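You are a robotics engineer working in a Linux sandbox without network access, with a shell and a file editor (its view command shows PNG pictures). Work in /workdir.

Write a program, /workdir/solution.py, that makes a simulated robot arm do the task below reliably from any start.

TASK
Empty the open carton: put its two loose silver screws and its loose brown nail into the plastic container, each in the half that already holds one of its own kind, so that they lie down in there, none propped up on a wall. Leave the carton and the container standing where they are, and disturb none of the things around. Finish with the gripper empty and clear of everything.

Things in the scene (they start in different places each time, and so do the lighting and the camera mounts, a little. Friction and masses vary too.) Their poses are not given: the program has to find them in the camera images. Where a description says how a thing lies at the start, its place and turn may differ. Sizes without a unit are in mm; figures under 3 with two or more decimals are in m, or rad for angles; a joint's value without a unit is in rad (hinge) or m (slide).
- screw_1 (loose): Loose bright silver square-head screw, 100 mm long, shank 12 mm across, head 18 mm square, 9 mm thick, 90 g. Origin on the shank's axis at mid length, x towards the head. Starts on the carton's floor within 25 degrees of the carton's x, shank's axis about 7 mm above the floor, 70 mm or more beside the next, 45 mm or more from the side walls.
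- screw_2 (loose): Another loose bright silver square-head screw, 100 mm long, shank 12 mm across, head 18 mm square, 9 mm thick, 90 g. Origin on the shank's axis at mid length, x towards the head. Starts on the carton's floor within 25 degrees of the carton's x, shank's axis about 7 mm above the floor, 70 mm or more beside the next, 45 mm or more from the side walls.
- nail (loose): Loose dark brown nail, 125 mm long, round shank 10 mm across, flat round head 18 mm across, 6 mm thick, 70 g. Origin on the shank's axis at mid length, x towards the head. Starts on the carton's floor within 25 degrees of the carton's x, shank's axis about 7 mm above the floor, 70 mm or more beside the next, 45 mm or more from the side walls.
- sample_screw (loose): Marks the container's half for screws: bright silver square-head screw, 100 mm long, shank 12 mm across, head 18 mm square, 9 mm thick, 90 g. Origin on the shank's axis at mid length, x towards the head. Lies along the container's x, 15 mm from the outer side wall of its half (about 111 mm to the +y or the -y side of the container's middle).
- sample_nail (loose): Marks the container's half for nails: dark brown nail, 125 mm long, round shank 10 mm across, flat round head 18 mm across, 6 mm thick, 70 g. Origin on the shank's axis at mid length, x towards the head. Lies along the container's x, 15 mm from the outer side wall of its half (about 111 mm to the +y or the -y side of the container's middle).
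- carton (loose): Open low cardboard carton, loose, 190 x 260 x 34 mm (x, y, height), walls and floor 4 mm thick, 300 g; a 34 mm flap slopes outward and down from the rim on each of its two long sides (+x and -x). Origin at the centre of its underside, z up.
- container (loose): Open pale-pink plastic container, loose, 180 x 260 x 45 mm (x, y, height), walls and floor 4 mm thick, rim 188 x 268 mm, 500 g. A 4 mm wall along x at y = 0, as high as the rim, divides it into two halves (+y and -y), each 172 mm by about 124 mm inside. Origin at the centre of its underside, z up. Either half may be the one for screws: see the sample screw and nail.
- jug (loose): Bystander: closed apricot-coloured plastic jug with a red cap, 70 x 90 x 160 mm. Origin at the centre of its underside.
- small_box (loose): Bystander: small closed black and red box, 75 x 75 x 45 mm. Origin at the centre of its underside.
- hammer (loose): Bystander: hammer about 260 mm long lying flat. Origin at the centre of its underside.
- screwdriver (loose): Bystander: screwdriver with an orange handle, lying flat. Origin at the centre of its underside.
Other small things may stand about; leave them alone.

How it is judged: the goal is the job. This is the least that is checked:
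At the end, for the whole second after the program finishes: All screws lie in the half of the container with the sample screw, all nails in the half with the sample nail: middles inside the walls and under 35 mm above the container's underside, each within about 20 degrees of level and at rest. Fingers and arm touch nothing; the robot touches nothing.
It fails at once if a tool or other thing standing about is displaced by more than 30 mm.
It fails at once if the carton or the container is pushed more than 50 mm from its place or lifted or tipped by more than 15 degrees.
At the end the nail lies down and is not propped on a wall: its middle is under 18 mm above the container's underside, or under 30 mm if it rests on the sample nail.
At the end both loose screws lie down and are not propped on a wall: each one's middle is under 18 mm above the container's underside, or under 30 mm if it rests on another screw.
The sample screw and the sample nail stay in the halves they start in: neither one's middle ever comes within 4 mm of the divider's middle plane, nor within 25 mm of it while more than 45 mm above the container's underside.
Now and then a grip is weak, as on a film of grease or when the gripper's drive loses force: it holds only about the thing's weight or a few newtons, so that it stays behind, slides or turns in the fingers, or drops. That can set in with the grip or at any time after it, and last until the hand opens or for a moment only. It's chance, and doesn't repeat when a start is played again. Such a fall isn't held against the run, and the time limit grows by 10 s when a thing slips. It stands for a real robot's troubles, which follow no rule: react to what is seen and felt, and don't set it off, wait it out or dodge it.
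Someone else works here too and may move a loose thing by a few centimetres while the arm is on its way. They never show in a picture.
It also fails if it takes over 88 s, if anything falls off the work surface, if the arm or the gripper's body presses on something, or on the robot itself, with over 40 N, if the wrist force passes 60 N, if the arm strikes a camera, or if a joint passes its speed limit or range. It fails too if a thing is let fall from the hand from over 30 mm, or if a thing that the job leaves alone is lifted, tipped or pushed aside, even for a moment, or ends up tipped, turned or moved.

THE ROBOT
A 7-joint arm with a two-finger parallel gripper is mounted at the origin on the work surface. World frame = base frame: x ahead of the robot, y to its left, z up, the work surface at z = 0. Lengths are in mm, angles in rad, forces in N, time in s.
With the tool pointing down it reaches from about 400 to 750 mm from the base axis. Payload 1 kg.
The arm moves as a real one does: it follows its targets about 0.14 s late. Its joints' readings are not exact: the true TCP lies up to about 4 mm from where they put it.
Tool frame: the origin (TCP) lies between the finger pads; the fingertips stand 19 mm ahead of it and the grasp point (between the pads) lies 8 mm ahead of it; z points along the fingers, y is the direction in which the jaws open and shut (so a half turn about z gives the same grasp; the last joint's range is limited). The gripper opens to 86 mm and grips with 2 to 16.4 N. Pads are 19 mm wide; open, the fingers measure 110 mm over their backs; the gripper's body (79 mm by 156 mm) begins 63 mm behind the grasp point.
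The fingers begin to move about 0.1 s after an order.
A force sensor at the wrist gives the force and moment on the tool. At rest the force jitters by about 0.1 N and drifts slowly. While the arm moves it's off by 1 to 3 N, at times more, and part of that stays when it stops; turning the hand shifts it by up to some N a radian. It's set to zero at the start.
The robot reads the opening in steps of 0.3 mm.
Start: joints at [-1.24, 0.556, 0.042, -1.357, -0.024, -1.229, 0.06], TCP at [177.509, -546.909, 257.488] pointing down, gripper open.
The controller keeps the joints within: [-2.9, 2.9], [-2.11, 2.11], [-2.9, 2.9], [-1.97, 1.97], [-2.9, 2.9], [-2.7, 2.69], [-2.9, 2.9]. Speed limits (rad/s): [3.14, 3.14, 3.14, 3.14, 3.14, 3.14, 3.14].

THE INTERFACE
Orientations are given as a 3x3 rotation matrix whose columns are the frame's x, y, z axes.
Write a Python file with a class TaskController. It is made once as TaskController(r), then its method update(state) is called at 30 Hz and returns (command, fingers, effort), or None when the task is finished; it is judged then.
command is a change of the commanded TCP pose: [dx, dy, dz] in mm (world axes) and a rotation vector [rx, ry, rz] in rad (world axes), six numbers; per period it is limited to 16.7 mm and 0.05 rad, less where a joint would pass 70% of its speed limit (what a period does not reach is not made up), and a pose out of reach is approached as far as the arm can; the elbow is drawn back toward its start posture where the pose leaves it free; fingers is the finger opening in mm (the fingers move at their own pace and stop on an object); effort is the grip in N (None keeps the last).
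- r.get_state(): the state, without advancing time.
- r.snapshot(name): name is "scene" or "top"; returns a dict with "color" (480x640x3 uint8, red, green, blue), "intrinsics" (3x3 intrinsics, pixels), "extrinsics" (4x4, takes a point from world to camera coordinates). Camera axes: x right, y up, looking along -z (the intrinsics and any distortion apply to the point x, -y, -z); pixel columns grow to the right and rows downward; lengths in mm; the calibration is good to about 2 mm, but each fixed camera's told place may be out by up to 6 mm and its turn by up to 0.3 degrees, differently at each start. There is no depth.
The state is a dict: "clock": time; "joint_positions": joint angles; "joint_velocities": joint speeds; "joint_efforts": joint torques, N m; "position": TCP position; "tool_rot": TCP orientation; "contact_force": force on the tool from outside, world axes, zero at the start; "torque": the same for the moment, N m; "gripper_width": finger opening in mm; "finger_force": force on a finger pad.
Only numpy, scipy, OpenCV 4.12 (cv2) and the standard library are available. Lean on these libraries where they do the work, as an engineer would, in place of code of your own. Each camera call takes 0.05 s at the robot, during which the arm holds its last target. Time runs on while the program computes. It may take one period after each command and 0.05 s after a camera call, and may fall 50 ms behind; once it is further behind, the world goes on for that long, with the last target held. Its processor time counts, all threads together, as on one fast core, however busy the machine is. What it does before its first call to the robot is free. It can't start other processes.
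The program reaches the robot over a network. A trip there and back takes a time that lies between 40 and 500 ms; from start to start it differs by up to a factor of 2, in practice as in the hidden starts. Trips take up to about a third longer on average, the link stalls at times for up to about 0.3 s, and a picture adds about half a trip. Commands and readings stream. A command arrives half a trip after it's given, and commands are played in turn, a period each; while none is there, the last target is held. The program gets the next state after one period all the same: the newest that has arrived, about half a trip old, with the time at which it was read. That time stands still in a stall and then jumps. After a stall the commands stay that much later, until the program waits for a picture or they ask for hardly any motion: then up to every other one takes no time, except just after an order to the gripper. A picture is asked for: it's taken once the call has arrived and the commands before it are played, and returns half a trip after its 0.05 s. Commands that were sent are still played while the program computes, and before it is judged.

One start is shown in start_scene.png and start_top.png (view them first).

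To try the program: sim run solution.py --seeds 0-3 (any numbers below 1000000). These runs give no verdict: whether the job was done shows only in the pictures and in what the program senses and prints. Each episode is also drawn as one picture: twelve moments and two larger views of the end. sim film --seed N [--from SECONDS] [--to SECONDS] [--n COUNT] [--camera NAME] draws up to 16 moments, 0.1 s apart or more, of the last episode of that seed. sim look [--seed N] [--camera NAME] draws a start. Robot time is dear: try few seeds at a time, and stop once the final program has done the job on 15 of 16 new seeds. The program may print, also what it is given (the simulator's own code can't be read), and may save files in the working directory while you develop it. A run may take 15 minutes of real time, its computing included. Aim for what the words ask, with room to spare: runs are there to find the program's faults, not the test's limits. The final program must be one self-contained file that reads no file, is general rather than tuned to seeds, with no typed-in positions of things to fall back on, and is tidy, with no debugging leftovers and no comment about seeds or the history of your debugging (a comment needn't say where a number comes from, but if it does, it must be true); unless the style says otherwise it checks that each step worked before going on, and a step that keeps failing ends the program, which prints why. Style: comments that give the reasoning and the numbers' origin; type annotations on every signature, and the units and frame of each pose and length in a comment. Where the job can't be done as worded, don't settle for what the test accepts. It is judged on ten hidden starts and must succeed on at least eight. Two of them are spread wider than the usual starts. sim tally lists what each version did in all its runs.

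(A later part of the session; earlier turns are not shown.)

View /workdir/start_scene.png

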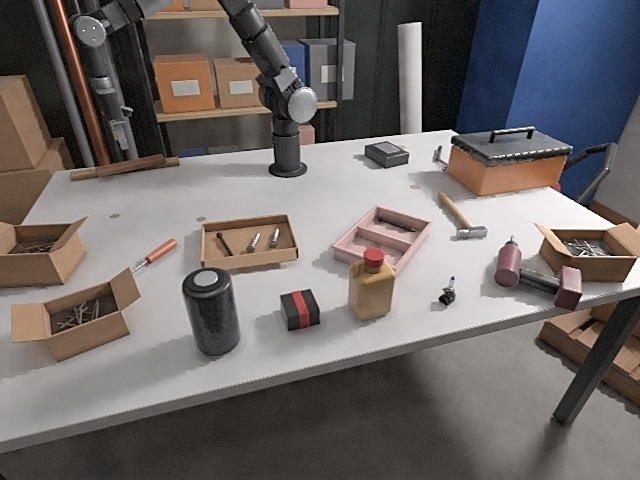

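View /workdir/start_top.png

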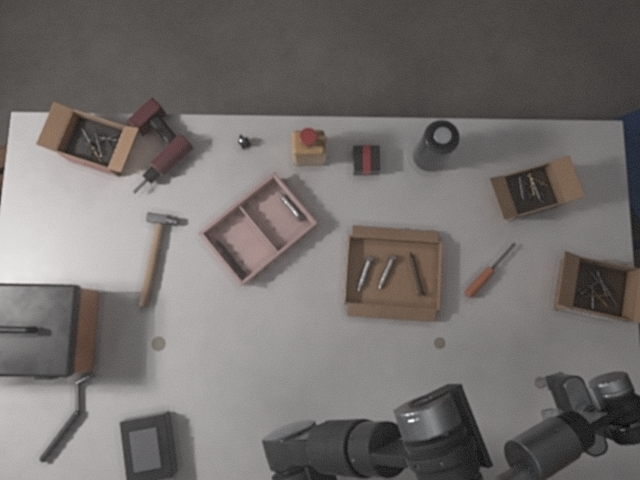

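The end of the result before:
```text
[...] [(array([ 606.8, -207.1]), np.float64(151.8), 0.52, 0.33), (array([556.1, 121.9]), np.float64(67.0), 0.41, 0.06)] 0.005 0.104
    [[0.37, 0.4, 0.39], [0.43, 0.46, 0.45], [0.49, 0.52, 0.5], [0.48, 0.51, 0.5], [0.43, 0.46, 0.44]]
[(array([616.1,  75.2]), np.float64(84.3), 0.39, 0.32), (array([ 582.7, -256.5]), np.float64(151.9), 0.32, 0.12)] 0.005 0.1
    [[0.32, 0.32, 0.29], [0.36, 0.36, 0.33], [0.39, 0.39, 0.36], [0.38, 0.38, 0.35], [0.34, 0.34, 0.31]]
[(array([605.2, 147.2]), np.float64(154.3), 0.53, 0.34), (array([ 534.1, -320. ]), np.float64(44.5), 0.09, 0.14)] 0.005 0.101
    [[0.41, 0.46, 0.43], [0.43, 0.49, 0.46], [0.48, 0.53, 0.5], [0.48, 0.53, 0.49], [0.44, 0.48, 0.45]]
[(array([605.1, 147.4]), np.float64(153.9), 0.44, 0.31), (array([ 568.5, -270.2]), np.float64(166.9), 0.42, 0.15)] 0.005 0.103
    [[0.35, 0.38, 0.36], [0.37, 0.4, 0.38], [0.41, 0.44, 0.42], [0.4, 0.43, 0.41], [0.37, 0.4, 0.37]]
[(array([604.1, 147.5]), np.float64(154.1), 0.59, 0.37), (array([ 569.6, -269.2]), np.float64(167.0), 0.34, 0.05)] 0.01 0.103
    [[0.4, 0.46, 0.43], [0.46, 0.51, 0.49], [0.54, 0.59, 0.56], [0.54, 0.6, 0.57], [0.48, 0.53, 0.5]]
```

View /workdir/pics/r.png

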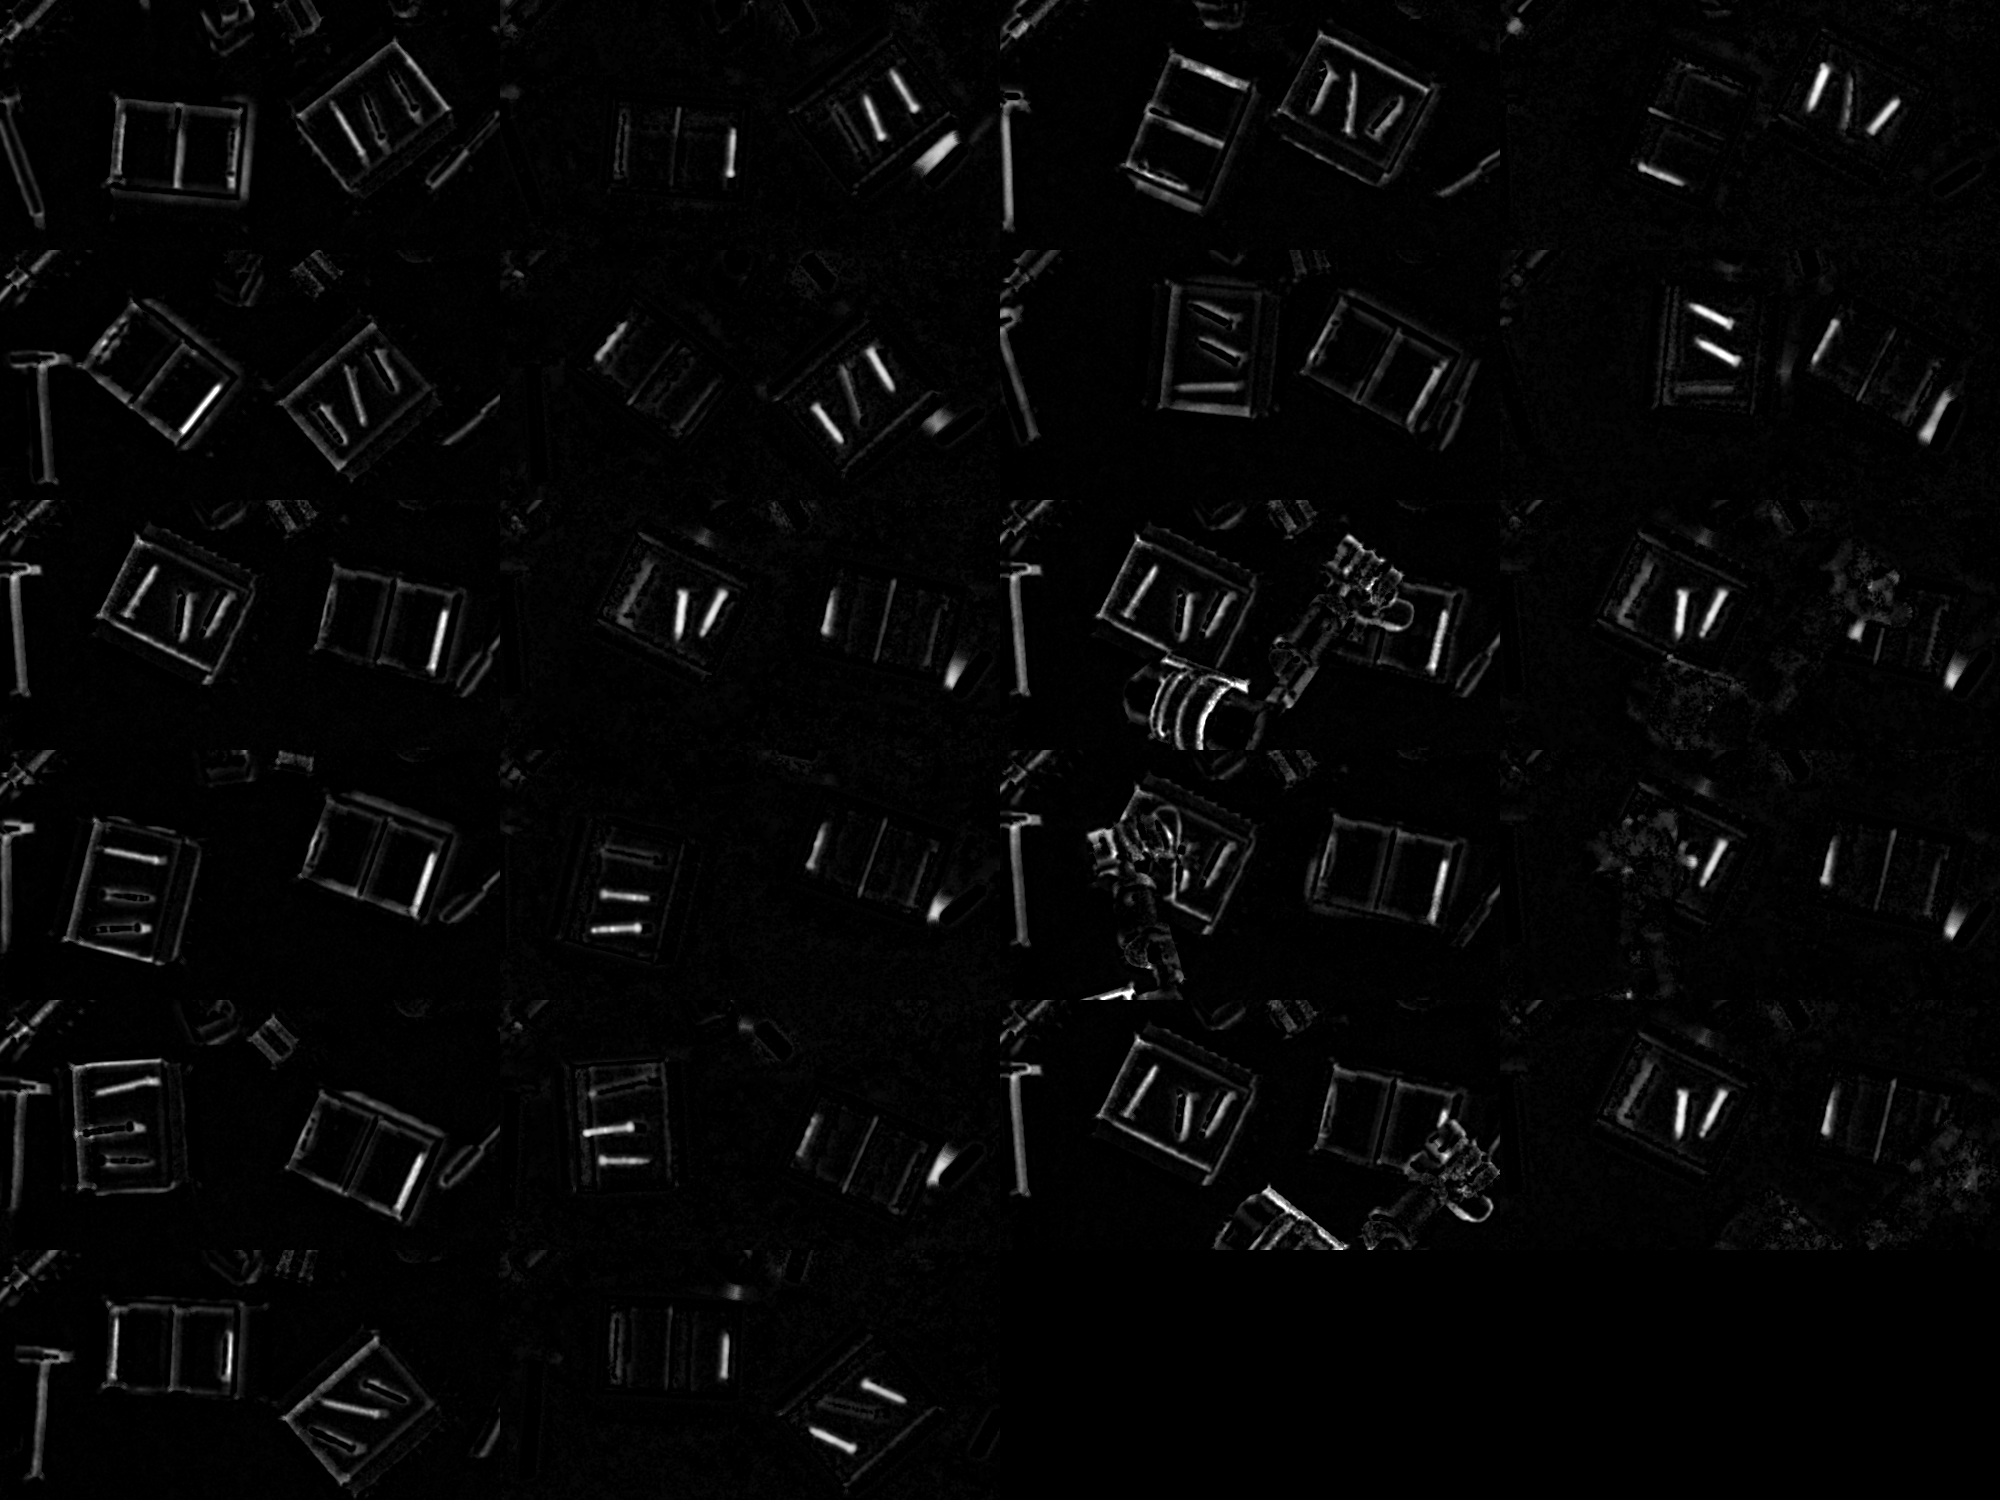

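```bash
cd /workdir; cat > solution.py <<'E'
"""Sort two screws and a nail from a carton into the halves of a divided container.

The arm steps aside, the top camera finds both boxes and the parts, one misplaced part is
carried over, and so on until a picture shows all of them lying where they belong. A missed
grasp, a dropped part and a thing that someone moved all show in the next picture.

Units: mm, rad, N, s. "World" is the robot's base frame. Poses found in pictures are in the world
as the camera sees it, which is off by some mm; TaskController.bias takes them to the arm's.
"""
from __future__ import annotations

from dataclasses import dataclass
from typing import Any, Callable, Generator, Optional

import cv2
import numpy as np
from scipy.optimize import minimize
from scipy.spatial.transform import Rotation

cv2.setNumThreads(1)  # all threads count as processor time, so more of them gain nothing

Array = np.ndarray
Steps = Generator[Array, None, Any]  # yields one arm command per period


class GiveUp(Exception):
    """The job cannot go on; the message says why."""


# ---------------------------------------------------------------- the things (mm, from the task)
FLOOR_Z = 4.0  # top of either box's floor, above the table
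AXIS_Z = FLOOR_Z + 7.0  # a lying part's axis, above the table
WALL = 4.0  # thickness
HEAD_WIDTH = 18.0
SAMPLE_Y = 111.0  # a sample's distance from the divider


@dataclass(frozen=True)
class Kind:
    """A kind of part; lengths in mm."""

    name: str
    length: float
    shank: float  # diameter
    head: float  # thickness
    balance: float  # centre of mass, from mid length towards the head (worked out from the volumes)
    loose: int  # how many start in the carton


SCREW = Kind("screw", 100.0, 12.0, 9.0, 6.5, 2)
NAIL = Kind("nail", 125.0, 10.0, 6.0, 5.8, 1)
KINDS = (SCREW, NAIL)


@dataclass(frozen=True)
class Shape:
    """A box; half sizes (x, y) in its own frame and heights above the table, in mm."""

    name: str
    base: tuple[float, float]  # outside of the walls
    outline: tuple[float, float]  # widest extent: the flaps' edges or the rim
    outline_z: tuple[float, float]  # height of that on the x sides and on the y sides
    divided: bool

    @property
    def inside(self) -> Array:
        """Half sizes of the floor (mm)."""
        return np.array(self.base) - WALL

    def walls(self) -> Array:
        """Points (own frame, mm) that cover the walls, flaps, rim and divider."""
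        axes = [np.r_[-half, np.arange(-half + 1, half, 3.0), -inner, inner, -WALL / 2, WALL / 2, half]
                for half, inner in zip(self.outline, self.inside)]
        points = np.dstack(np.meshgrid(*axes)).reshape(-1, 2)
        on_divider = self.divided & (np.abs(points[:, 1]) <= WALL / 2)
        return points[np.any(np.abs(points) >= self.inside, axis=1) | on_divider]


# The flaps' reach is fitted to pictures; the height of their edges follows from their 34 mm length.
CARTON = Shape("carton", (95.0, 130.0), (126.0, 130.0), (20.0, 34.0), False)
CONTAINER = Shape("container", (90.0, 130.0), (94.0, 134.0), (45.0, 45.0), True)
SHAPES = (CARTON, CONTAINER)


def turn(yaw: float) -> Array:
    """2x2 rotation by yaw (rad)."""
    c, s = np.cos(yaw), np.sin(yaw)
    return np.array([[c, -s], [s, c]])


def fold(angle: float) -> float:
    """The angle (rad) brought within a quarter turn of zero by half turns."""
    return (angle + np.pi / 2) % np.pi - np.pi / 2


def azimuth(point: Array) -> float:
    """Direction (rad) of a world point, seen from the robot's base."""
    return float(np.arctan2(point[1], point[0]))


def beyond(points: Array, half: Any) -> Array:
    """Distance (mm) of points from a centred rectangle with these half sizes; negative inside."""
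    excess = np.abs(points) - half
    return np.linalg.norm(np.maximum(excess, 0), axis=-1) + np.minimum(excess.max(axis=-1), 0)


@dataclass(frozen=True, eq=False)
class Pose:
    """A frame on the table: origin (world, mm) and yaw (rad)."""

    xy: Array
    yaw: float

    @property
    def x_axis(self) -> Array:
        """Unit vector along x, in the world."""
        return turn(self.yaw)[:, 0]

    def to_world(self, points: Any) -> Array:
        """Points (mm) from this frame to the world."""
        return np.asarray(points) @ turn(self.yaw).T + self.xy

    def to_local(self, points: Any) -> Array:
        """Points (mm) from the world to this frame."""
        return (np.asarray(points) - self.xy) @ turn(self.yaw)


@dataclass(frozen=True, eq=False)
class Part:
    """A screw or nail; the pose is at mid length, with x towards the head."""

    kind: Kind
    pose: Pose

    def axis(self) -> Array:
        """Points from tip to head (world, mm)."""
        return self.pose.to_world(np.outer(np.linspace(-0.5, 0.5, 26), [self.kind.length, 0.0]))

    def edges(self) -> Array:
        """Points (world, mm) down the middle and along both sides of the shank."""
        side = turn(self.pose.yaw)[:, 1] * self.kind.shank / 2
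        return np.vstack([self.axis() - side, self.axis(), self.axis() + side])


# ---------------------------------------------------------------- vision
CELL = 2.0  # mm per map cell; a camera pixel covers about 2.8 mm of the table
MAP_ORIGIN = np.array([200.0, -600.0])  # world x, y (mm) of cell 0, 0: the map spans the reach ahead
MAP_SIZE = (344, 600)  # cells along x (columns) and y (rows)
BOX_RED = 0.07  # log(R/G) measures 0 on the table and about 0.15 to 0.3 on the boxes
MIN_OUTLINE = 0.15  # edge strength of a box's outline; one in full view measures 0.3 to 0.6
MIN_BAR = {SCREW: 0.25, NAIL: 0.12}  # least contrast of a part against what lies beside it


def disc(diameter: float) -> Array:
    """A round structuring element; diameter in mm."""
    cells = int(diameter / CELL) | 1
    return cv2.getStructuringElement(cv2.MORPH_ELLIPSE, (cells, cells))


def sample(layer: Array, points: Array) -> Array:
    """A map layer's values at world points (..., 2; mm)."""
    cells = ((points - MAP_ORIGIN) / CELL).astype(np.float32).reshape(1, -1, 2)
    return cv2.remap(layer, cells, None, cv2.INTER_LINEAR).reshape(points.shape[:-1])


def footprint(pose: Pose, half: Any) -> Array:
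    """Map layer that is 1 in a rectangle with these half sizes (mm) about the pose, else 0."""
    corners = pose.to_world(np.array([[1, 1], [1, -1], [-1, -1], [-1, 1]]) * half)
    layer = np.zeros(MAP_SIZE[::-1], np.float32)
    return cv2.fillConvexPoly(layer, np.round((corners - MAP_ORIGIN) / CELL).astype(np.int32), 1.0)


def polish(score: Callable[[Pose], float], start: Pose) -> tuple[Pose, float]:
    """The pose near start with the best score, and that score."""

    def pose_at(step: Array) -> Pose:  # 0.01 rad moves a box's outline about as far as 1 mm does
        return Pose(start.xy + step[:2], start.yaw + 0.01 * step[2])

    options = {"initial_simplex": np.vstack([np.zeros(3), 4 * np.eye(3)]), "xatol": 0.3, "fatol": 1.0}
    best = minimize(lambda step: -score(pose_at(step)), np.zeros(3), method="Nelder-Mead", options=options)
    return pose_at(best.x), -float(best.fun)


def fit_part(evidence: Array, kind: Kind, start: Pose) -> Part:
    """Match a part's silhouette to the evidence near start, with the head at either end."""
    half = kind.length / 2
    grid = np.dstack(np.meshgrid(np.arange(-half - 12, half + 13, CELL), np.arange(-16.0, 17.0, CELL)))
    x, y = grid[..., 0], grid[..., 1]
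    # The shank comes to a point over about the last 15 mm, judged from pictures.
    radius = np.where(x > half - kind.head, HEAD_WIDTH / 2, np.interp(x + half, [0, 15], [2, kind.shank / 2]))
    shape = np.clip((radius - np.abs(y)) / CELL + 0.5, 0, 1) * (np.abs(x) <= half)
    template = cv2.GaussianBlur(shape, (0, 0), 1.2)
    template -= template.mean()

    def score(pose: Pose) -> float:
        return float(np.sum(template * sample(evidence, pose.to_world(grid))))

    fits = [polish(score, Pose(start.xy, start.yaw + flip)) for flip in (0.0, np.pi)]
    return Part(kind, max(fits, key=lambda fit: fit[1])[0])


def best_bar(evidence: Array, kind: Kind, yaws: Array) -> tuple[Pose, float]:
    """Where the evidence best shows a bar of the part's size at one of the yaws, and its contrast."""
    step = 2  # map cells per cell of this search
    coarse = cv2.resize(evidence, None, fx=1 / step, fy=1 / step, interpolation=cv2.INTER_AREA)
    rows, columns = np.nonzero(coarse > 0.7 * MIN_BAR[kind])
    if len(rows) == 0:
        return Pose(MAP_ORIGIN, 0.0), 0.0
    strongest = np.argsort(-coarse[rows, columns])[:600]  # a part covers about 80 of these cells
    places = MAP_ORIGIN + (np.c_[columns, rows][strongest] * step + 0.5) * CELL
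    layer = cv2.GaussianBlur(evidence, (0, 0), 1.3)
    lines = np.dstack(np.meshgrid(np.linspace(-0.45, 0.45, 12) * kind.length, [-14.0, 0.0, 14.0]))
    best = Pose(MAP_ORIGIN, 0.0), 0.0
    for yaw in yaws:
        left, middle, right = np.moveaxis(sample(layer, places[:, None, None] + lines @ turn(yaw).T), 1, 0)
        # The weakest third of the length counts extra, so that a short blob is no part.
        thirds = (middle - (left + right) / 2).reshape(-1, 3, 4).mean(axis=2)
        contrast = (thirds.mean(axis=1) + thirds.min(axis=1)) / 2
        if contrast.max() > best[1]:
            best = Pose(places[contrast.argmax()], yaw), float(contrast.max())
    return best


class TopView:
    """One picture of the top camera, redrawn as a map of the plane of the parts' axes."""

    def __init__(self, shot: dict[str, Array]) -> None:
        self.eye = np.linalg.inv(shot["extrinsics"])[:3, 3]  # the camera's place (world, mm)
        project = shot["intrinsics"] @ np.diag([1.0, -1.0, -1.0]) @ shot["extrinsics"][:3]
        plane = np.array([[CELL, 0, MAP_ORIGIN[0]], [0, CELL, MAP_ORIGIN[1]], [0, 0, AXIS_Z], [0, 0, 1]])
        rgb = cv2.warpPerspective(shot["color"].astype(np.float32), project @ plane, MAP_SIZE,
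                                  flags=cv2.INTER_LINEAR | cv2.WARP_INVERSE_MAP,
                                  borderMode=cv2.BORDER_REPLICATE)
        # Ratios of channels hardly change in shadow. Most of the map is grey table, so their
        # medians give the colour of the light.
        r, g, b = cv2.split(np.log(cv2.GaussianBlur(rgb, (0, 0), 0.7) + 4.0))
        self.light, self.red, yellow = (v - np.median(v[::4, ::4]) for v in (g, r - g, g - b))
        tint = np.clip(self.red / (2 * BOX_RED), 0, 1)
        brown = cv2.GaussianBlur(yellow - 0.6 * self.red, (0, 0), 1.5) > 0  # the pink has no yellow in it
        self.material = {CARTON: tint * brown, CONTAINER: tint * ~brown}

    def on_map(self, points: Array, z: Any) -> Array:
        """Where world points (mm) at height z (mm) show on the map."""
        scale = (self.eye[2] - AXIS_Z) / (self.eye[2] - np.asarray(z))
        return self.eye[:2] + (points - self.eye[:2]) * scale[..., None]

    def fit_box(self, shape: Shape, start: Pose) -> tuple[Pose, float]:
        """The box's pose within a few mm of start, and the edge strength of its outline there."""
        run = np.linspace(-0.9, 0.9, 24)[:, None]
        normals = np.repeat([[1.0, 0.0], [-1.0, 0.0], [0.0, 1.0], [0.0, -1.0]], len(run), axis=0)
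        along = np.tile(run, (4, 1)) * np.abs(normals[:, ::-1]) * shape.base
        heights = np.abs(normals) @ shape.outline_z
        layer = cv2.GaussianBlur(self.material[shape], (0, 0), 1.2)

        def score(pose: Pose) -> float:
            out = normals @ turn(pose.yaw).T
            top = self.on_map(pose.to_world(along + normals * shape.outline), heights)
            foot = self.on_map(pose.to_world(along + normals * shape.base), 0.0)
            # On the side towards the camera a wall's foot shows beyond its rim.
            edge = np.where(np.sum((foot - top) * out, axis=1, keepdims=True) > 0, foot, top)
            values = sample(layer, edge + np.array([-6.0, -3.0, 3.0, 6.0])[:, None, None] * out)
            return float(values[:2].mean() - values[2:].mean())

        return polish(score, start)

    def find_box(self, shape: Shape, last: Optional[Pose]) -> tuple[Pose, float]:
        """Like fit_box, but searching the whole map, or some centimetres around the last pose."""
        step = 4  # map cells per cell of this search
        coarse = cv2.resize(self.material[shape], None, fx=1 / step, fy=1 / step, interpolation=cv2.INTER_AREA)
        offsets = np.dstack(np.meshgrid(np.arange(-26, 27), np.arange(-26, 27))) * step * CELL
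        places = MAP_ORIGIN + (np.dstack(np.meshgrid(*map(np.arange, coarse.shape[::-1]))) * step + 1.5) * CELL
        allowed = True if last is None else np.linalg.norm(places - last.xy, axis=2) < 90.0
        yaws = np.radians(np.arange(0, 180, 5)) if last is None else last.yaw + np.radians(np.arange(-25, 26, 5))
        found = []
        for yaw in yaws:  # the box's colour should fill the outline and stop there
            outside = beyond(offsets @ turn(yaw), shape.outline)
            kernel = np.interp(outside, [0.0, 8.0, 24.0, 32.0], [1.0, -1.0, -1.0, 0.0]).astype(np.float32)
            match = cv2.filter2D(coarse, -1, kernel, borderType=cv2.BORDER_CONSTANT) * allowed
            peak = np.unravel_index(match.argmax(), match.shape)
            found.append((match[peak], Pose(places[peak], yaw)))
        rough = max(found, key=lambda entry: entry[0])[1]
        # With its flaps the carton is nearly square; only the fine fit tells x from y.
        other = Pose(rough.xy, rough.yaw + np.pi / 2) if last is None else last
        return max((self.fit_box(shape, start) for start in (rough, other)), key=lambda fit: fit[1])

    def evidence(self, boxes: dict[Shape, Pose]) -> dict[str, Array]:
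        """Map layers that mark narrow things: "grey" and "dark" on the boxes, "odd" on the table."""
        around = cv2.morphologyEx(cv2.GaussianBlur(self.red, (0, 0), 1.0), cv2.MORPH_CLOSE, disc(36.0))
        on_boxes = sum(footprint(pose, shape.outline) for shape, pose in boxes.items()) > 0
        coloured = on_boxes & (around > BOX_RED)  # not so where the grey arm covers a box
        # A screw is a hole in the box's colour, whether it glints or lies in shadow.
        grey = np.clip((around - self.red) / np.maximum(around, 2 * BOX_RED), 0, 1) * coloured
        dark = np.minimum(cv2.morphologyEx(self.light, cv2.MORPH_BLACKHAT, disc(26.0)), 0.7)
        # On the table a screw is grey on grey, and only its glints and shade give it away.
        levels = np.clip(self.light * 64 + 160, 0, 255).astype(np.uint8)
        usual = (cv2.medianBlur(levels, 25).astype(np.float32) - 160) / 64
        table = ~on_boxes & (usual > -0.6)  # darker areas are the arm and other big things
        odd = np.clip(cv2.GaussianBlur(np.abs(self.light - usual), (0, 0), 1.0) * 3, 0, 1) * table
        return {"grey": grey, "dark": dark * (coloured | table & (self.light < -0.8)), "odd": odd}


class Scene:
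    """What is known of the boxes and parts, kept up to date from the top camera."""

    def __init__(self, view: TopView) -> None:
        """Read the start, where the loose parts lie in the carton and the samples in the container."""
        self.boxes: dict[Shape, Pose] = {}
        for shape in SHAPES:
            self.boxes[shape], strength = view.find_box(shape, None)
            if strength < MIN_OUTLINE:
                raise GiveUp(f"the {shape.name} is not to be seen")
        layers = view.evidence(self.boxes)
        carton, container = self.boxes[CARTON], self.boxes[CONTAINER]

        greyness = {side: float(np.sum(layers["grey"] * footprint(
            Pose(container.to_world([0.0, side * SAMPLE_Y]), container.yaw), (70.0, 8.0)))) for side in (-1, 1)}
        screw_side = max(greyness, key=greyness.get)
        self.side = {SCREW: screw_side, NAIL: -screw_side}  # sign of y in the container's frame

        # The parts start within 25 degrees of the carton's x and well away from its side walls,
        # whose shadows would pass for a nail.
        floor = footprint(carton, CARTON.inside - [3.0, 15.0])
        self.parts = self.detect({name: layer * floor for name, layer in layers.items()},
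                                 carton.yaw + np.radians(np.arange(-35, 36, 5)))
        if self.missing():
            raise GiveUp(f"no {self.missing()[0].name} to be seen in the carton")

        # All else that is narrow (shadows of walls, samples, tools) is background from now on.
        rest = 1 - np.max([footprint(p.pose, (p.kind.length / 2 + 14, 22.0)) for p in self.parts], axis=0)
        self.first_boxes = dict(self.boxes)
        self.background = {name: cv2.dilate(layer * rest, disc(6.0)) for name, layer in layers.items()}

    @staticmethod
    def detect(layers: dict[str, Array], yaws: Array) -> list[Part]:
        """The parts that the evidence shows, the surest signs first."""
        parts: list[Part] = []
        free = np.ones(MAP_SIZE[::-1], np.float32)
        for kind, evidence in ((SCREW, layers["grey"]), (NAIL, layers["dark"]),
                               (SCREW, np.maximum(layers["grey"], layers["odd"]))):
            while sum(part.kind is kind for part in parts) < kind.loose:
                pose, contrast = best_bar(evidence * free, kind, yaws)
                if contrast < MIN_BAR[kind]:
                    break
                parts.append(fit_part(evidence * free, kind, pose))
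                free *= 1 - footprint(parts[-1].pose, (kind.length / 2 + 4, 9.0))
        return parts

    def track_boxes(self, view: TopView) -> None:
        """Update the pose of each box whose outline shows well enough."""
        for shape in SHAPES:
            pose, strength = view.find_box(shape, self.boxes[shape])
            if strength >= MIN_OUTLINE:
                self.boxes[shape] = pose

    def survey(self, view: TopView) -> None:
        """Find the boxes and the loose parts anew, in a picture with the arm out of the way."""
        self.track_boxes(view)
        layers = view.evidence(self.boxes)
        for name, still in self.background.items():
            background = still
            for shape, now in self.boxes.items():  # a box takes its shadows along when it is moved
                then = self.first_boxes[shape]
                shift = (then.to_world(now.to_local(MAP_ORIGIN)) - MAP_ORIGIN) / CELL
                moved = cv2.warpAffine(still, np.c_[turn(then.yaw - now.yaw), shift], MAP_SIZE,
                                       flags=cv2.INTER_LINEAR | cv2.WARP_INVERSE_MAP)
                background = np.where(footprint(now, shape.outline) > 0, moved, np.maximum(
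                    background, moved * footprint(now, np.add(shape.outline, 30.0))))
            layers[name] = np.maximum(layers[name] - background, 0)
        self.parts = self.detect(layers, np.radians(np.arange(0, 180, 6)))

    def missing(self) -> list[Kind]:
        """The kinds of which too few are in sight."""
        return [kind for kind in KINDS if sum(part.kind is kind for part in self.parts) < kind.loose]

    def is_home(self, part: Part) -> bool:
        """Whether the part lies in its own half, with neither end on a wall."""
        ends = self.boxes[CONTAINER].to_local(part.axis()[[0, -1]])
        own_half = np.all(ends[:, 1] * self.side[part.kind] > WALL / 2)
        return bool(own_half and np.all(np.abs(ends) < CONTAINER.inside))

    def obstacles(self, held: Part) -> Array:
        """Points (world, mm) of all that the fingers must miss: walls, samples and the other parts."""
        container = self.boxes[CONTAINER]
        # A sample's place along the container is not measured, so its whole lane is kept clear.
        lanes = [Part(kind, Pose(container.to_world([x, self.side[kind] * SAMPLE_Y]), container.yaw))
                 for kind in KINDS for x in (-20.0, 20.0)]
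        return np.vstack([pose.to_world(shape.walls()) for shape, pose in self.boxes.items()]
                         + [part.edges() for part in self.parts + lanes if part is not held])

    def floor_z(self, xy: Array) -> float:
        """Height (mm) of the surface under a world point (mm)."""
        boxed = any(beyond(pose.to_local(xy), shape.base) < 0 for shape, pose in self.boxes.items())
        return FLOOR_Z if boxed else 0.0


# ---------------------------------------------------------------- planning
FINGER_WIDTH = 19.0  # mm along the tool's x
FINGER_THICKNESS = 12.0  # mm: 110 over the backs at an opening of 86
RELEASE_GAP = 10.0  # mm by which the jaws open to let go


@dataclass(frozen=True, eq=False)
class Grasp:
    """How to take a part: the hand's pose (x along the part), the opening and the room to spare (mm)."""

    part: Part
    hand: Pose
    opening: float
    margin: float


def plan_grasp(scene: Scene, part: Part) -> Grasp:
    """The grasp that allows the largest error of aim, as near the centre of mass as it can be."""
    points = part.pose.to_local(scene.obstacles(part))
    points = np.vstack([points[np.abs(points).max(axis=1) < 90.0], [[0.0, 90.0]]])
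    kind = part.kind
    options = []
    for shift in np.arange(-36.0, kind.length / 2 - kind.head - kind.balance - FINGER_WIDTH / 2 - 4, 6.0):
        along = kind.balance + shift
        for opening in np.arange(kind.shank + 6, 61.0, 3.0):
            outside = beyond(points - [along, 0.0], (FINGER_WIDTH / 2, opening / 2 + FINGER_THICKNESS)).min()
            margin = min(outside, (opening - kind.shank) / 2)
            # Off the centre of mass the part would swing in a weak grip: only a tight spot is worth that.
            options.append((margin + min(margin - 6, 0) * 2 - 0.5 * abs(shift), along, opening, margin))
    _, along, opening, margin = max(options)
    return Grasp(part, Pose(part.pose.to_world([along, 0.0]), part.pose.yaw), float(opening), float(margin))


def plan_lane(scene: Scene, part: Part) -> float:
    """Where to lay the part along the container's x: the y (container's frame, mm) with most room."""
    points = scene.boxes[CONTAINER].to_local(scene.obstacles(part))
    points = points[np.abs(points[:, 0]) < CONTAINER.inside[0] - 5]  # the end walls are as near in every lane
    side = scene.side[part.kind]
    to_follow = any(other is not part and other.kind is part.kind and not scene.is_home(other)
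                    for other in scene.parts)
    # The first of two screws goes two thirds of the way out, which leaves a lane by the divider.
    lanes = side * np.arange(69.0 if to_follow else 24.0, 100.0)

    def room(y: float) -> float:
        fingers = beyond(points - [0.0, y], (FINGER_WIDTH, part.kind.shank / 2 + FINGER_THICKNESS))
        body = beyond(points - [0.0, y], (part.kind.length / 2, HEAD_WIDTH / 2))
        return float(min(fingers.min(), body.min()))

    return float(max(lanes, key=room))


class Bias:
    """Offset (world x, y; mm) from where the camera sees a thing to where the arm meets it.

    The camera's mount and the joints' readings add up to a centimetre or so. Each part that is
    laid down shows some of that, which a Kalman filter takes in.
    """

    def __init__(self) -> None:
        self.xy = np.zeros(2)
        self.covariance = 6.0 ** 2 * np.eye(2)

    def learn(self, before: Pose, pick: Pose, place: Pose, after: Pose) -> None:
        """Take in one transfer: the part as seen before and after, and the hand at both ends."""
        # The jaws centre the part sideways but keep the error along it, and turn that with the hand.
        carried = np.outer(place.x_axis, pick.x_axis)
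        model = carried - np.eye(2)
        surprise = after.xy - place.xy - carried @ (before.xy - pick.xy) - model @ self.xy
        spread = model @ self.covariance @ model.T + 3.0 ** 2 * np.eye(2)  # a part is seen to about 3 mm
        if abs(fold(after.yaw - place.yaw)) > 0.12 or surprise @ np.linalg.solve(spread, surprise) > 12.0:
            return  # it rolled, slid or was moved
        gain = self.covariance @ model.T @ np.linalg.inv(spread)
        self.xy = self.xy + gain @ surprise
        self.covariance = (np.eye(2) - gain @ model) @ self.covariance


# ---------------------------------------------------------------- the arm
PERIOD = 1 / 30
TIP = 19.0  # mm from the TCP to the fingertips
CARRY_Z = 125.0  # TCP height (mm) at which even a part that swung down clears the 45 mm walls
FULL_GRIP = 16.4  # N
SPEED = 420.0  # mm/s; a period allows 500
TURN_SPEED = 1.3  # rad/s; a period allows 1.5
RAMP = 0.35  # s to get up to speed
TOUCH_FORCE = 4.0  # N; in a slow descent the reading strays by about 1 N


def pointing_down(yaw: float) -> Rotation:
    """Tool orientation in the world with z down and x at this yaw (rad)."""
    return Rotation.from_euler("xz", [np.pi, yaw])


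class Arm:
    """Motions of the downward-pointing hand. Positions are the TCP's (world, mm), yaws in rad."""

    def __init__(self, state: dict[str, Any]) -> None:
        self.history = [state]
        self.opening = 60.0  # order to the fingers (mm)
        self.effort = FULL_GRIP
        # Commands are changes, so the commanded pose has to be reckoned here.
        self.target = np.array(state["position"], float)
        self.yaw = azimuth(state["tool_rot"][:, 0])

    @property
    def state(self) -> dict[str, Any]:
        """The newest state."""
        return self.history[-1]

    def observe(self, state: dict[str, Any]) -> None:
        """Keep the last second or so of states; a stalled link repeats one."""
        if state["clock"] > self.state["clock"]:
            self.history = self.history[-30:] + [state]

    def recent(self, key: str, span: float) -> Array:
        """The readings of the last span seconds, and the one before them."""
        count = sum(state["clock"] > self.state["clock"] - span for state in self.history)
        return np.array([state[key] for state in self.history[-count - 1:]])

    def step(self, position: Array, yaw: float) -> Array:
        """The command that takes the commanded pose there."""
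        command = np.r_[position - self.target, 0.0, 0.0, yaw - self.yaw]
        self.target, self.yaw = np.array(position, float), yaw
        return command

    def wait(self, done: Callable[[], bool], least: float, most: float) -> Steps:
        """Hold still until done, within these times (s) on the robot's clock."""
        start = self.state["clock"]
        while self.state["clock"] < start + least or not (done() or self.state["clock"] > start + most):
            yield np.zeros(6)

    def move(self, xy: Array, z: float, yaw: float) -> Steps:
        """Go there on an arc around the base, which keeps the way within reach."""
        start = np.array([np.hypot(*self.target[:2]), azimuth(self.target), self.target[2], self.yaw])
        change = np.array([np.hypot(*xy), azimuth(xy), z, yaw]) - start
        length = np.linalg.norm(change[:3] * [1.0, start[0] + max(change[0], 0.0), 1.0])
        cruise = max(length / SPEED, abs(change[3]) / TURN_SPEED)
        ramp = min(RAMP, np.sqrt(cruise * RAMP))
        # Two windows convolved make a trapezoid of speed.
        speeds = np.convolve(np.ones(int(max(cruise, ramp) / PERIOD) + 1), np.ones(int(ramp / PERIOD) + 1))
        for share in np.cumsum(speeds) / speeds.sum():
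            radius, angle, height, heading = start + share * change
            yield self.step(np.array([radius * np.cos(angle), radius * np.sin(angle), height]), heading)

    def rise(self) -> Steps:
        """Go straight up to the carrying height."""
        yield from self.move(self.target[:2], CARRY_Z, self.yaw)

    def settle(self) -> Steps:
        """Wait until the arm is at rest, and take up whatever the commands did not reach."""
        yield from self.wait(lambda: np.ptp(self.recent("position", 0.2), axis=0).max() < 0.8, 0.3, 1.5)
        self.target = np.array(self.state["position"], float)
        self.yaw += fold(azimuth(self.state["tool_rot"][:, 0]) - self.yaw)

    def level(self) -> Steps:
        """Take out any tilt of the hand, which is at rest."""
        error = (pointing_down(self.yaw) * Rotation.from_matrix(self.state["tool_rot"]).inv()).as_rotvec()
        if np.linalg.norm(error) > 0.01:
            for _ in range(4):
                yield np.r_[0.0, 0.0, 0.0, error / 4]

    def touch_down(self, expected: float) -> Steps:
        """Descend until contact, expected at that TCP height (mm). Returns its height, or None."""
        rest = self.recent("contact_force", 0.2).mean(axis=0)
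        while self.state["position"][2] > expected - 8.0:  # the TCP's height is good to 4 mm
            height = self.state["position"][2]
            if np.linalg.norm(self.state["contact_force"] - rest) > TOUCH_FORCE:
                # The command is some mm ahead by now: take that back at once, and a little more.
                yield self.step(np.r_[self.target[:2], height + 1.0], self.yaw)
                yield from self.wait(lambda: self.state["contact_force"][2] - rest[2] < 2.0, 0.2, 0.8)
                return height
            # The arm presses with about 8 N per mm of lead (measured), so limiting the command's
            # lead over the reading limits the force, also when the link stalls.
            speed, lead = (28.0, 6.0) if self.target[2] > expected + 4.0 else (14.0, 3.5)
            drop = np.clip(self.target[2] - (height - lead), 0.0, speed * PERIOD)
            yield self.step(self.target - [0.0, 0.0, drop], self.yaw)
        return None

    def fingers(self, opening: float) -> Steps:
        """Order an opening (mm) and wait until the fingers have stopped."""
        self.opening = opening
        # The order and the reading each take half a trip, and the fingers 0.1 s to start.
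        before = self.state["gripper_width"]
        yield from self.wait(lambda: abs(self.state["gripper_width"] - before) > 1.0, 0.0, 0.9)
        yield from self.wait(lambda: np.ptp(self.recent("gripper_width", 0.12)) < 0.4, 0.1, 1.0)

    def reachable_yaw(self, xy: Array, yaw: float, near: float) -> float:
        """The yaw, give or take half turns, that is nearest to near and suits the last joint at xy."""
        yaw = near + fold(yaw - near)
        # The last joint is at about azimuth - yaw, and its range is 2.9 rad either way.
        return yaw if abs(yaw - azimuth(xy)) < 2.0 else azimuth(xy) + fold(yaw - azimuth(xy))


# ---------------------------------------------------------------- the job
ASIDE = {-1: (450.0, -1.15), 1: (450.0, 1.0)}  # radius (mm), azimuth (rad): the arm hides nothing there
MAX_TRANSFERS = 8
TIME_LIMIT = 88.0


class TaskController:
    """Runs the job as one generator of arm commands."""

    def __init__(self, r: Any) -> None:
        self.robot = r
        self.arm = Arm(r.get_state())
        self.bias = Bias()
        self.scene: Scene
        self.steps = self.run()

    def update(self, state: dict[str, Any]) -> Optional[tuple[Array, float, float]]:
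        """One period: the command, the finger opening (mm) and the grip (N), or None at the end."""
        self.arm.observe(state)
        command = next(self.steps, None)
        return None if command is None else (command, self.arm.opening, self.arm.effort)

    def note(self, text: str) -> None:
        """Print a line of the log."""
        print(f"[{self.arm.state['clock']:5.1f} s] {text}")

    def look(self) -> TopView:
        """Take a picture from above."""
        return TopView(self.robot.snapshot("top"))

    def run(self) -> Steps:
        """The whole job."""
        try:
            yield from self.sort()
            self.note("done: both screws and the nail lie in their halves")
        except GiveUp as reason:
            self.note(f"giving up: {reason}")

    def sort(self) -> Steps:
        """Transfer misplaced parts until a picture shows none."""
        self.scene = scene = Scene(self.look())
        for _ in range(MAX_TRANSFERS):
            grasps = [plan_grasp(scene, part) for part in scene.parts if not scene.is_home(part)]
            if not grasps:
                if scene.missing():
                    raise GiveUp(f"nothing is misplaced, but a {scene.missing()[0].name} is not to be seen")
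                return
            grasp = max(grasps, key=lambda option: option.margin)
            place = None
            pick = yield from self.pick(grasp)
            if pick is not None:
                place = yield from self.place(grasp, pick)
            yield from self.step_aside(scene.boxes[CARTON].xy)
            scene.survey(self.look())
            laid = [part for part in scene.parts if part.kind is grasp.part.kind]
            if place is not None and laid:
                after = min(laid, key=lambda part: np.linalg.norm(part.pose.xy - place.xy))
                self.bias.learn(grasp.part.pose, pick, place, after.pose)
        raise GiveUp("too many tries")

    def step_aside(self, next_to: Array) -> Steps:
        """Clear the top camera's view, on the side of a world point (mm)."""
        radius, angle = ASIDE[1 if next_to[1] > 0 else -1]
        xy = turn(angle) @ [radius, 0.0]
        yield from self.arm.move(xy, CARRY_Z, angle + np.clip(self.arm.yaw - angle, -0.8, 0.8))
        yield from self.arm.wait(lambda: np.linalg.norm(self.arm.state["position"][:2] - xy) < 40.0, 0.0, 0.6)

    def hover(self, xy: Array, yaw: float) -> Steps:
        """Come to rest over a world point (mm) with the hand upright."""
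        yield from self.arm.move(xy, CARRY_Z, yaw)
        yield from self.arm.settle()
        yield from self.arm.level()

    def lower(self, xy: Array, yaw: float, clear_z: float, floor_z: float) -> Steps:
        """Bring the tips quickly down to clear_z, then feel for the floor (heights in mm).

        Returns how far above the floor (mm) they met something, or None if they met nothing.
        """
        yield from self.arm.move(xy, clear_z + TIP, yaw)
        yield from self.arm.wait(lambda: self.arm.state["position"][2] < clear_z + TIP + 4.0, 0.0, 1.0)
        height = yield from self.arm.touch_down(floor_z + TIP)
        return None if height is None else height - TIP - floor_z

    def pick(self, grasp: Grasp) -> Steps:
        """Take the part and lift it. Returns the hand's pose at the grip, or None if that failed."""
        arm, kind = self.arm, grasp.part.kind
        xy = grasp.hand.xy + self.bias.xy
        yaw = arm.reachable_yaw(xy, grasp.hand.yaw, azimuth(xy))
        arm.opening = grasp.opening
        yield from self.hover(xy, yaw)
        gap = yield from self.lower(xy, yaw, 55.0, self.scene.floor_z(grasp.hand.xy))
        pick = Pose(np.array(arm.state["position"][:2]), yaw)
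        yield from arm.fingers(0.0)
        self.note(f"pick {kind.name} gap {gap} width {arm.state['gripper_width']:.1f} force {arm.state['finger_force']:.1f} open {grasp.opening} margin {grasp.margin:.0f} err {pick.xy-xy}")
        if not self.holds(kind):
            yield from arm.fingers(grasp.opening)
            yield from arm.rise()
            return None
        yield from arm.rise()
        return pick

    def holds(self, kind: Kind) -> bool:
        """Whether the jaws are closed on a shank of this kind."""
        return abs(self.arm.state["gripper_width"] - kind.shank) < 1.5

    def place(self, grasp: Grasp, pick: Pose) -> Steps:
        """Lay the held part in its half. Returns the hand's pose at the release, or None if it is lost."""
        arm, scene, part = self.arm, self.scene, grasp.part
        scene.track_boxes(self.look())
        yield np.zeros(6)
        if not self.holds(part.kind):
            self.note("lost on lifting")
            return None
        container = scene.boxes[CONTAINER]
        middle = container.to_world([0.0, plan_lane(scene, part)]) + self.bias.xy
        yaw = arm.reachable_yaw(middle, container.yaw, arm.yaw)
        xy = middle - turn(yaw)[:, 0] * pick.to_local(part.pose.xy + self.bias.xy)[0]
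        yield from self.hover(xy, yaw)
        if not self.holds(part.kind):
            self.note("lost on the way")
            return None
        gap = yield from self.lower(xy, yaw, 55.0, FLOOR_Z)
        place = Pose(np.array(arm.state["position"][:2]), yaw)
        self.note(f"place {part.kind.name} gap {gap} width {arm.state['gripper_width']:.1f} err {place.xy-xy} bias {self.bias.xy}")
        yield from arm.fingers(part.kind.shank + RELEASE_GAP)
        yield from arm.rise()
        return place
E
cat > t2.py <<'E'
import pickle,time,sys
from solution import *
import solution as S
np.set_printoptions(precision=1,suppress=True)
D=[pickle.load(open(f'data/p{k}.pkl','rb')) for k in range(8)]
ob=S.best_bar
def bb(e,k,y):
    r=ob(e,k,y); print(f'{k.name}:{r[1]:.2f}',end=' '); return r
S.best_bar=bb
def draw(shot,sc,extra=()):
    P=shot['intrinsics']@np.diag([1,-1,-1])@shot['extrinsics'][:3]
    A=np.array([[0,-1,800],[-1,0,450],[0,0,11],[0,0,1.]])
    im=cv2.warpPerspective(shot['color'],P@A,(900,480),flags=cv2.INTER_CUBIC|cv2.WARP_INVERSE_MAP)
    px=lambda p:(int(round(450-p[1])),int(round(800-p[0])))
    for sh,p in sc.boxes.items():
        c=p.to_world(np.array([[1,1],[1,-1],[-1,-1],[-1,1]])*sh.inside)
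        for q in c: cv2.circle(im,px(q),2,(255,255,0),-1)
    for p in sc.parts:
        a=p.axis(); col=(0,255,0) if p.kind is SCREW else (0,200,255)
        cv2.circle(im,px(a[0]),2,col,-1); cv2.circle(im,px(a[-1]),4,col if not sc.is_home(p) else (255,255,255),1)
    cv2.circle(im,px(sc.boxes[CONTAINER].to_world([0,sc.side[SCREW]*20])),4,(0,255,0),-1)
    return im
if __name__=='__main__':
  ims=[]
  for d in D:
    t=time.time(); sc=Scene(TopView(d['top'])); t1=time.time()
    ims.append(draw(d['top'],sc)); a=[p.pose.xy for p in sc.parts]
    sc.survey(TopView(d['top2'])); t2=time.time()
    g=[plan_grasp(sc,p) for p in sc.parts]; l=[plan_lane(sc,p) for p in sc.parts]
    print(round(t1-t,2),round(t2-t1,2),round(time.time()-t2,2),[(x.opening,round(x.margin)) for x in g],l,[min(np.linalg.norm(x-p.pose.xy) for x in a).round(1).item() for p in sc.parts])
  cv2.imwrite('pics/r.png',np.vstack([np.hstack(ims[i:i+2]) for i in range(0,8,2)])[...,::-1])
E
python3 t2.py
```

View /workdir/pics/r.png

```text
screw:0.56 screw:0.54 nail:0.48 screw:0.55 screw:0.54 nail:0.50 0.19 0.12 0.07 [(45.0, 16), (39.0, 14), (40.0, 15)] [69.0, 69.0, -54.0] [0.3, 0.1, 10.3]
screw:0.65 screw:0.63 nail:0.35 screw:0.65 screw:0.63 nail:0.34 0.17 0.12 0.06 [(45.0, 16), (42.0, 15), (58.0, 23)] [-69.0, -69.0, 54.0] [0.2, 0.4, 0.4]
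screw:0.71 screw:0.68 nail:0.48 screw:0.71 screw:0.65 nail:0.48 0.17 0.13 0.08 [(45.0, 16), (45.0, 16), (43.0, 16)] [-69.0, -69.0, 54.0] [0.2, 0.1, 0.2]
screw:0.61 screw:0.50 nail:0.48 screw:0.59 screw:0.52 nail:0.50 0.17 0.11 0.04 [(42.0, 15), (51.0, 20), (46.0, 18)] [-69.0, -69.0, 54.0] [0.1, 0.1, 4.8]
screw:0.60 screw:0.50 nail:0.56 screw:0.59 screw:0.50 nail:0.55 0.15 0.11 0.07 [(48.0, 18), (51.0, 20), (37.0, 12)] [-69.0, -69.0, 54.0] [0.2, 0.9, 0.2]
screw:0.64 screw:0.57 nail:0.46 screw:0.65 screw:0.57 nail:0.46 0.15 0.11 0.07 [(45.0, 16), (33.0, 10), (43.0, 15)] [69.0, 69.0, -54.0] [0.3, 0.5, 12.0]
screw:0.66 screw:0.58 nail:0.45 screw:0.65 screw:0.59 nail:0.46 0.16 0.12 0.05 [(42.0, 14), (54.0, 20), (52.0, 21)] [69.0, 69.0, -54.0] [0.1, 0.6, 0.2]
screw:0.62 screw:0.62 nail:0.33 screw:0.62 screw:0.61 nail:0.34 0.16 0.12 0.07 [(48.0, 17), (45.0, 16), (43.0, 16)] [-69.0, -69.0, 54.0] [0.1, 0.1, 2.2]
```

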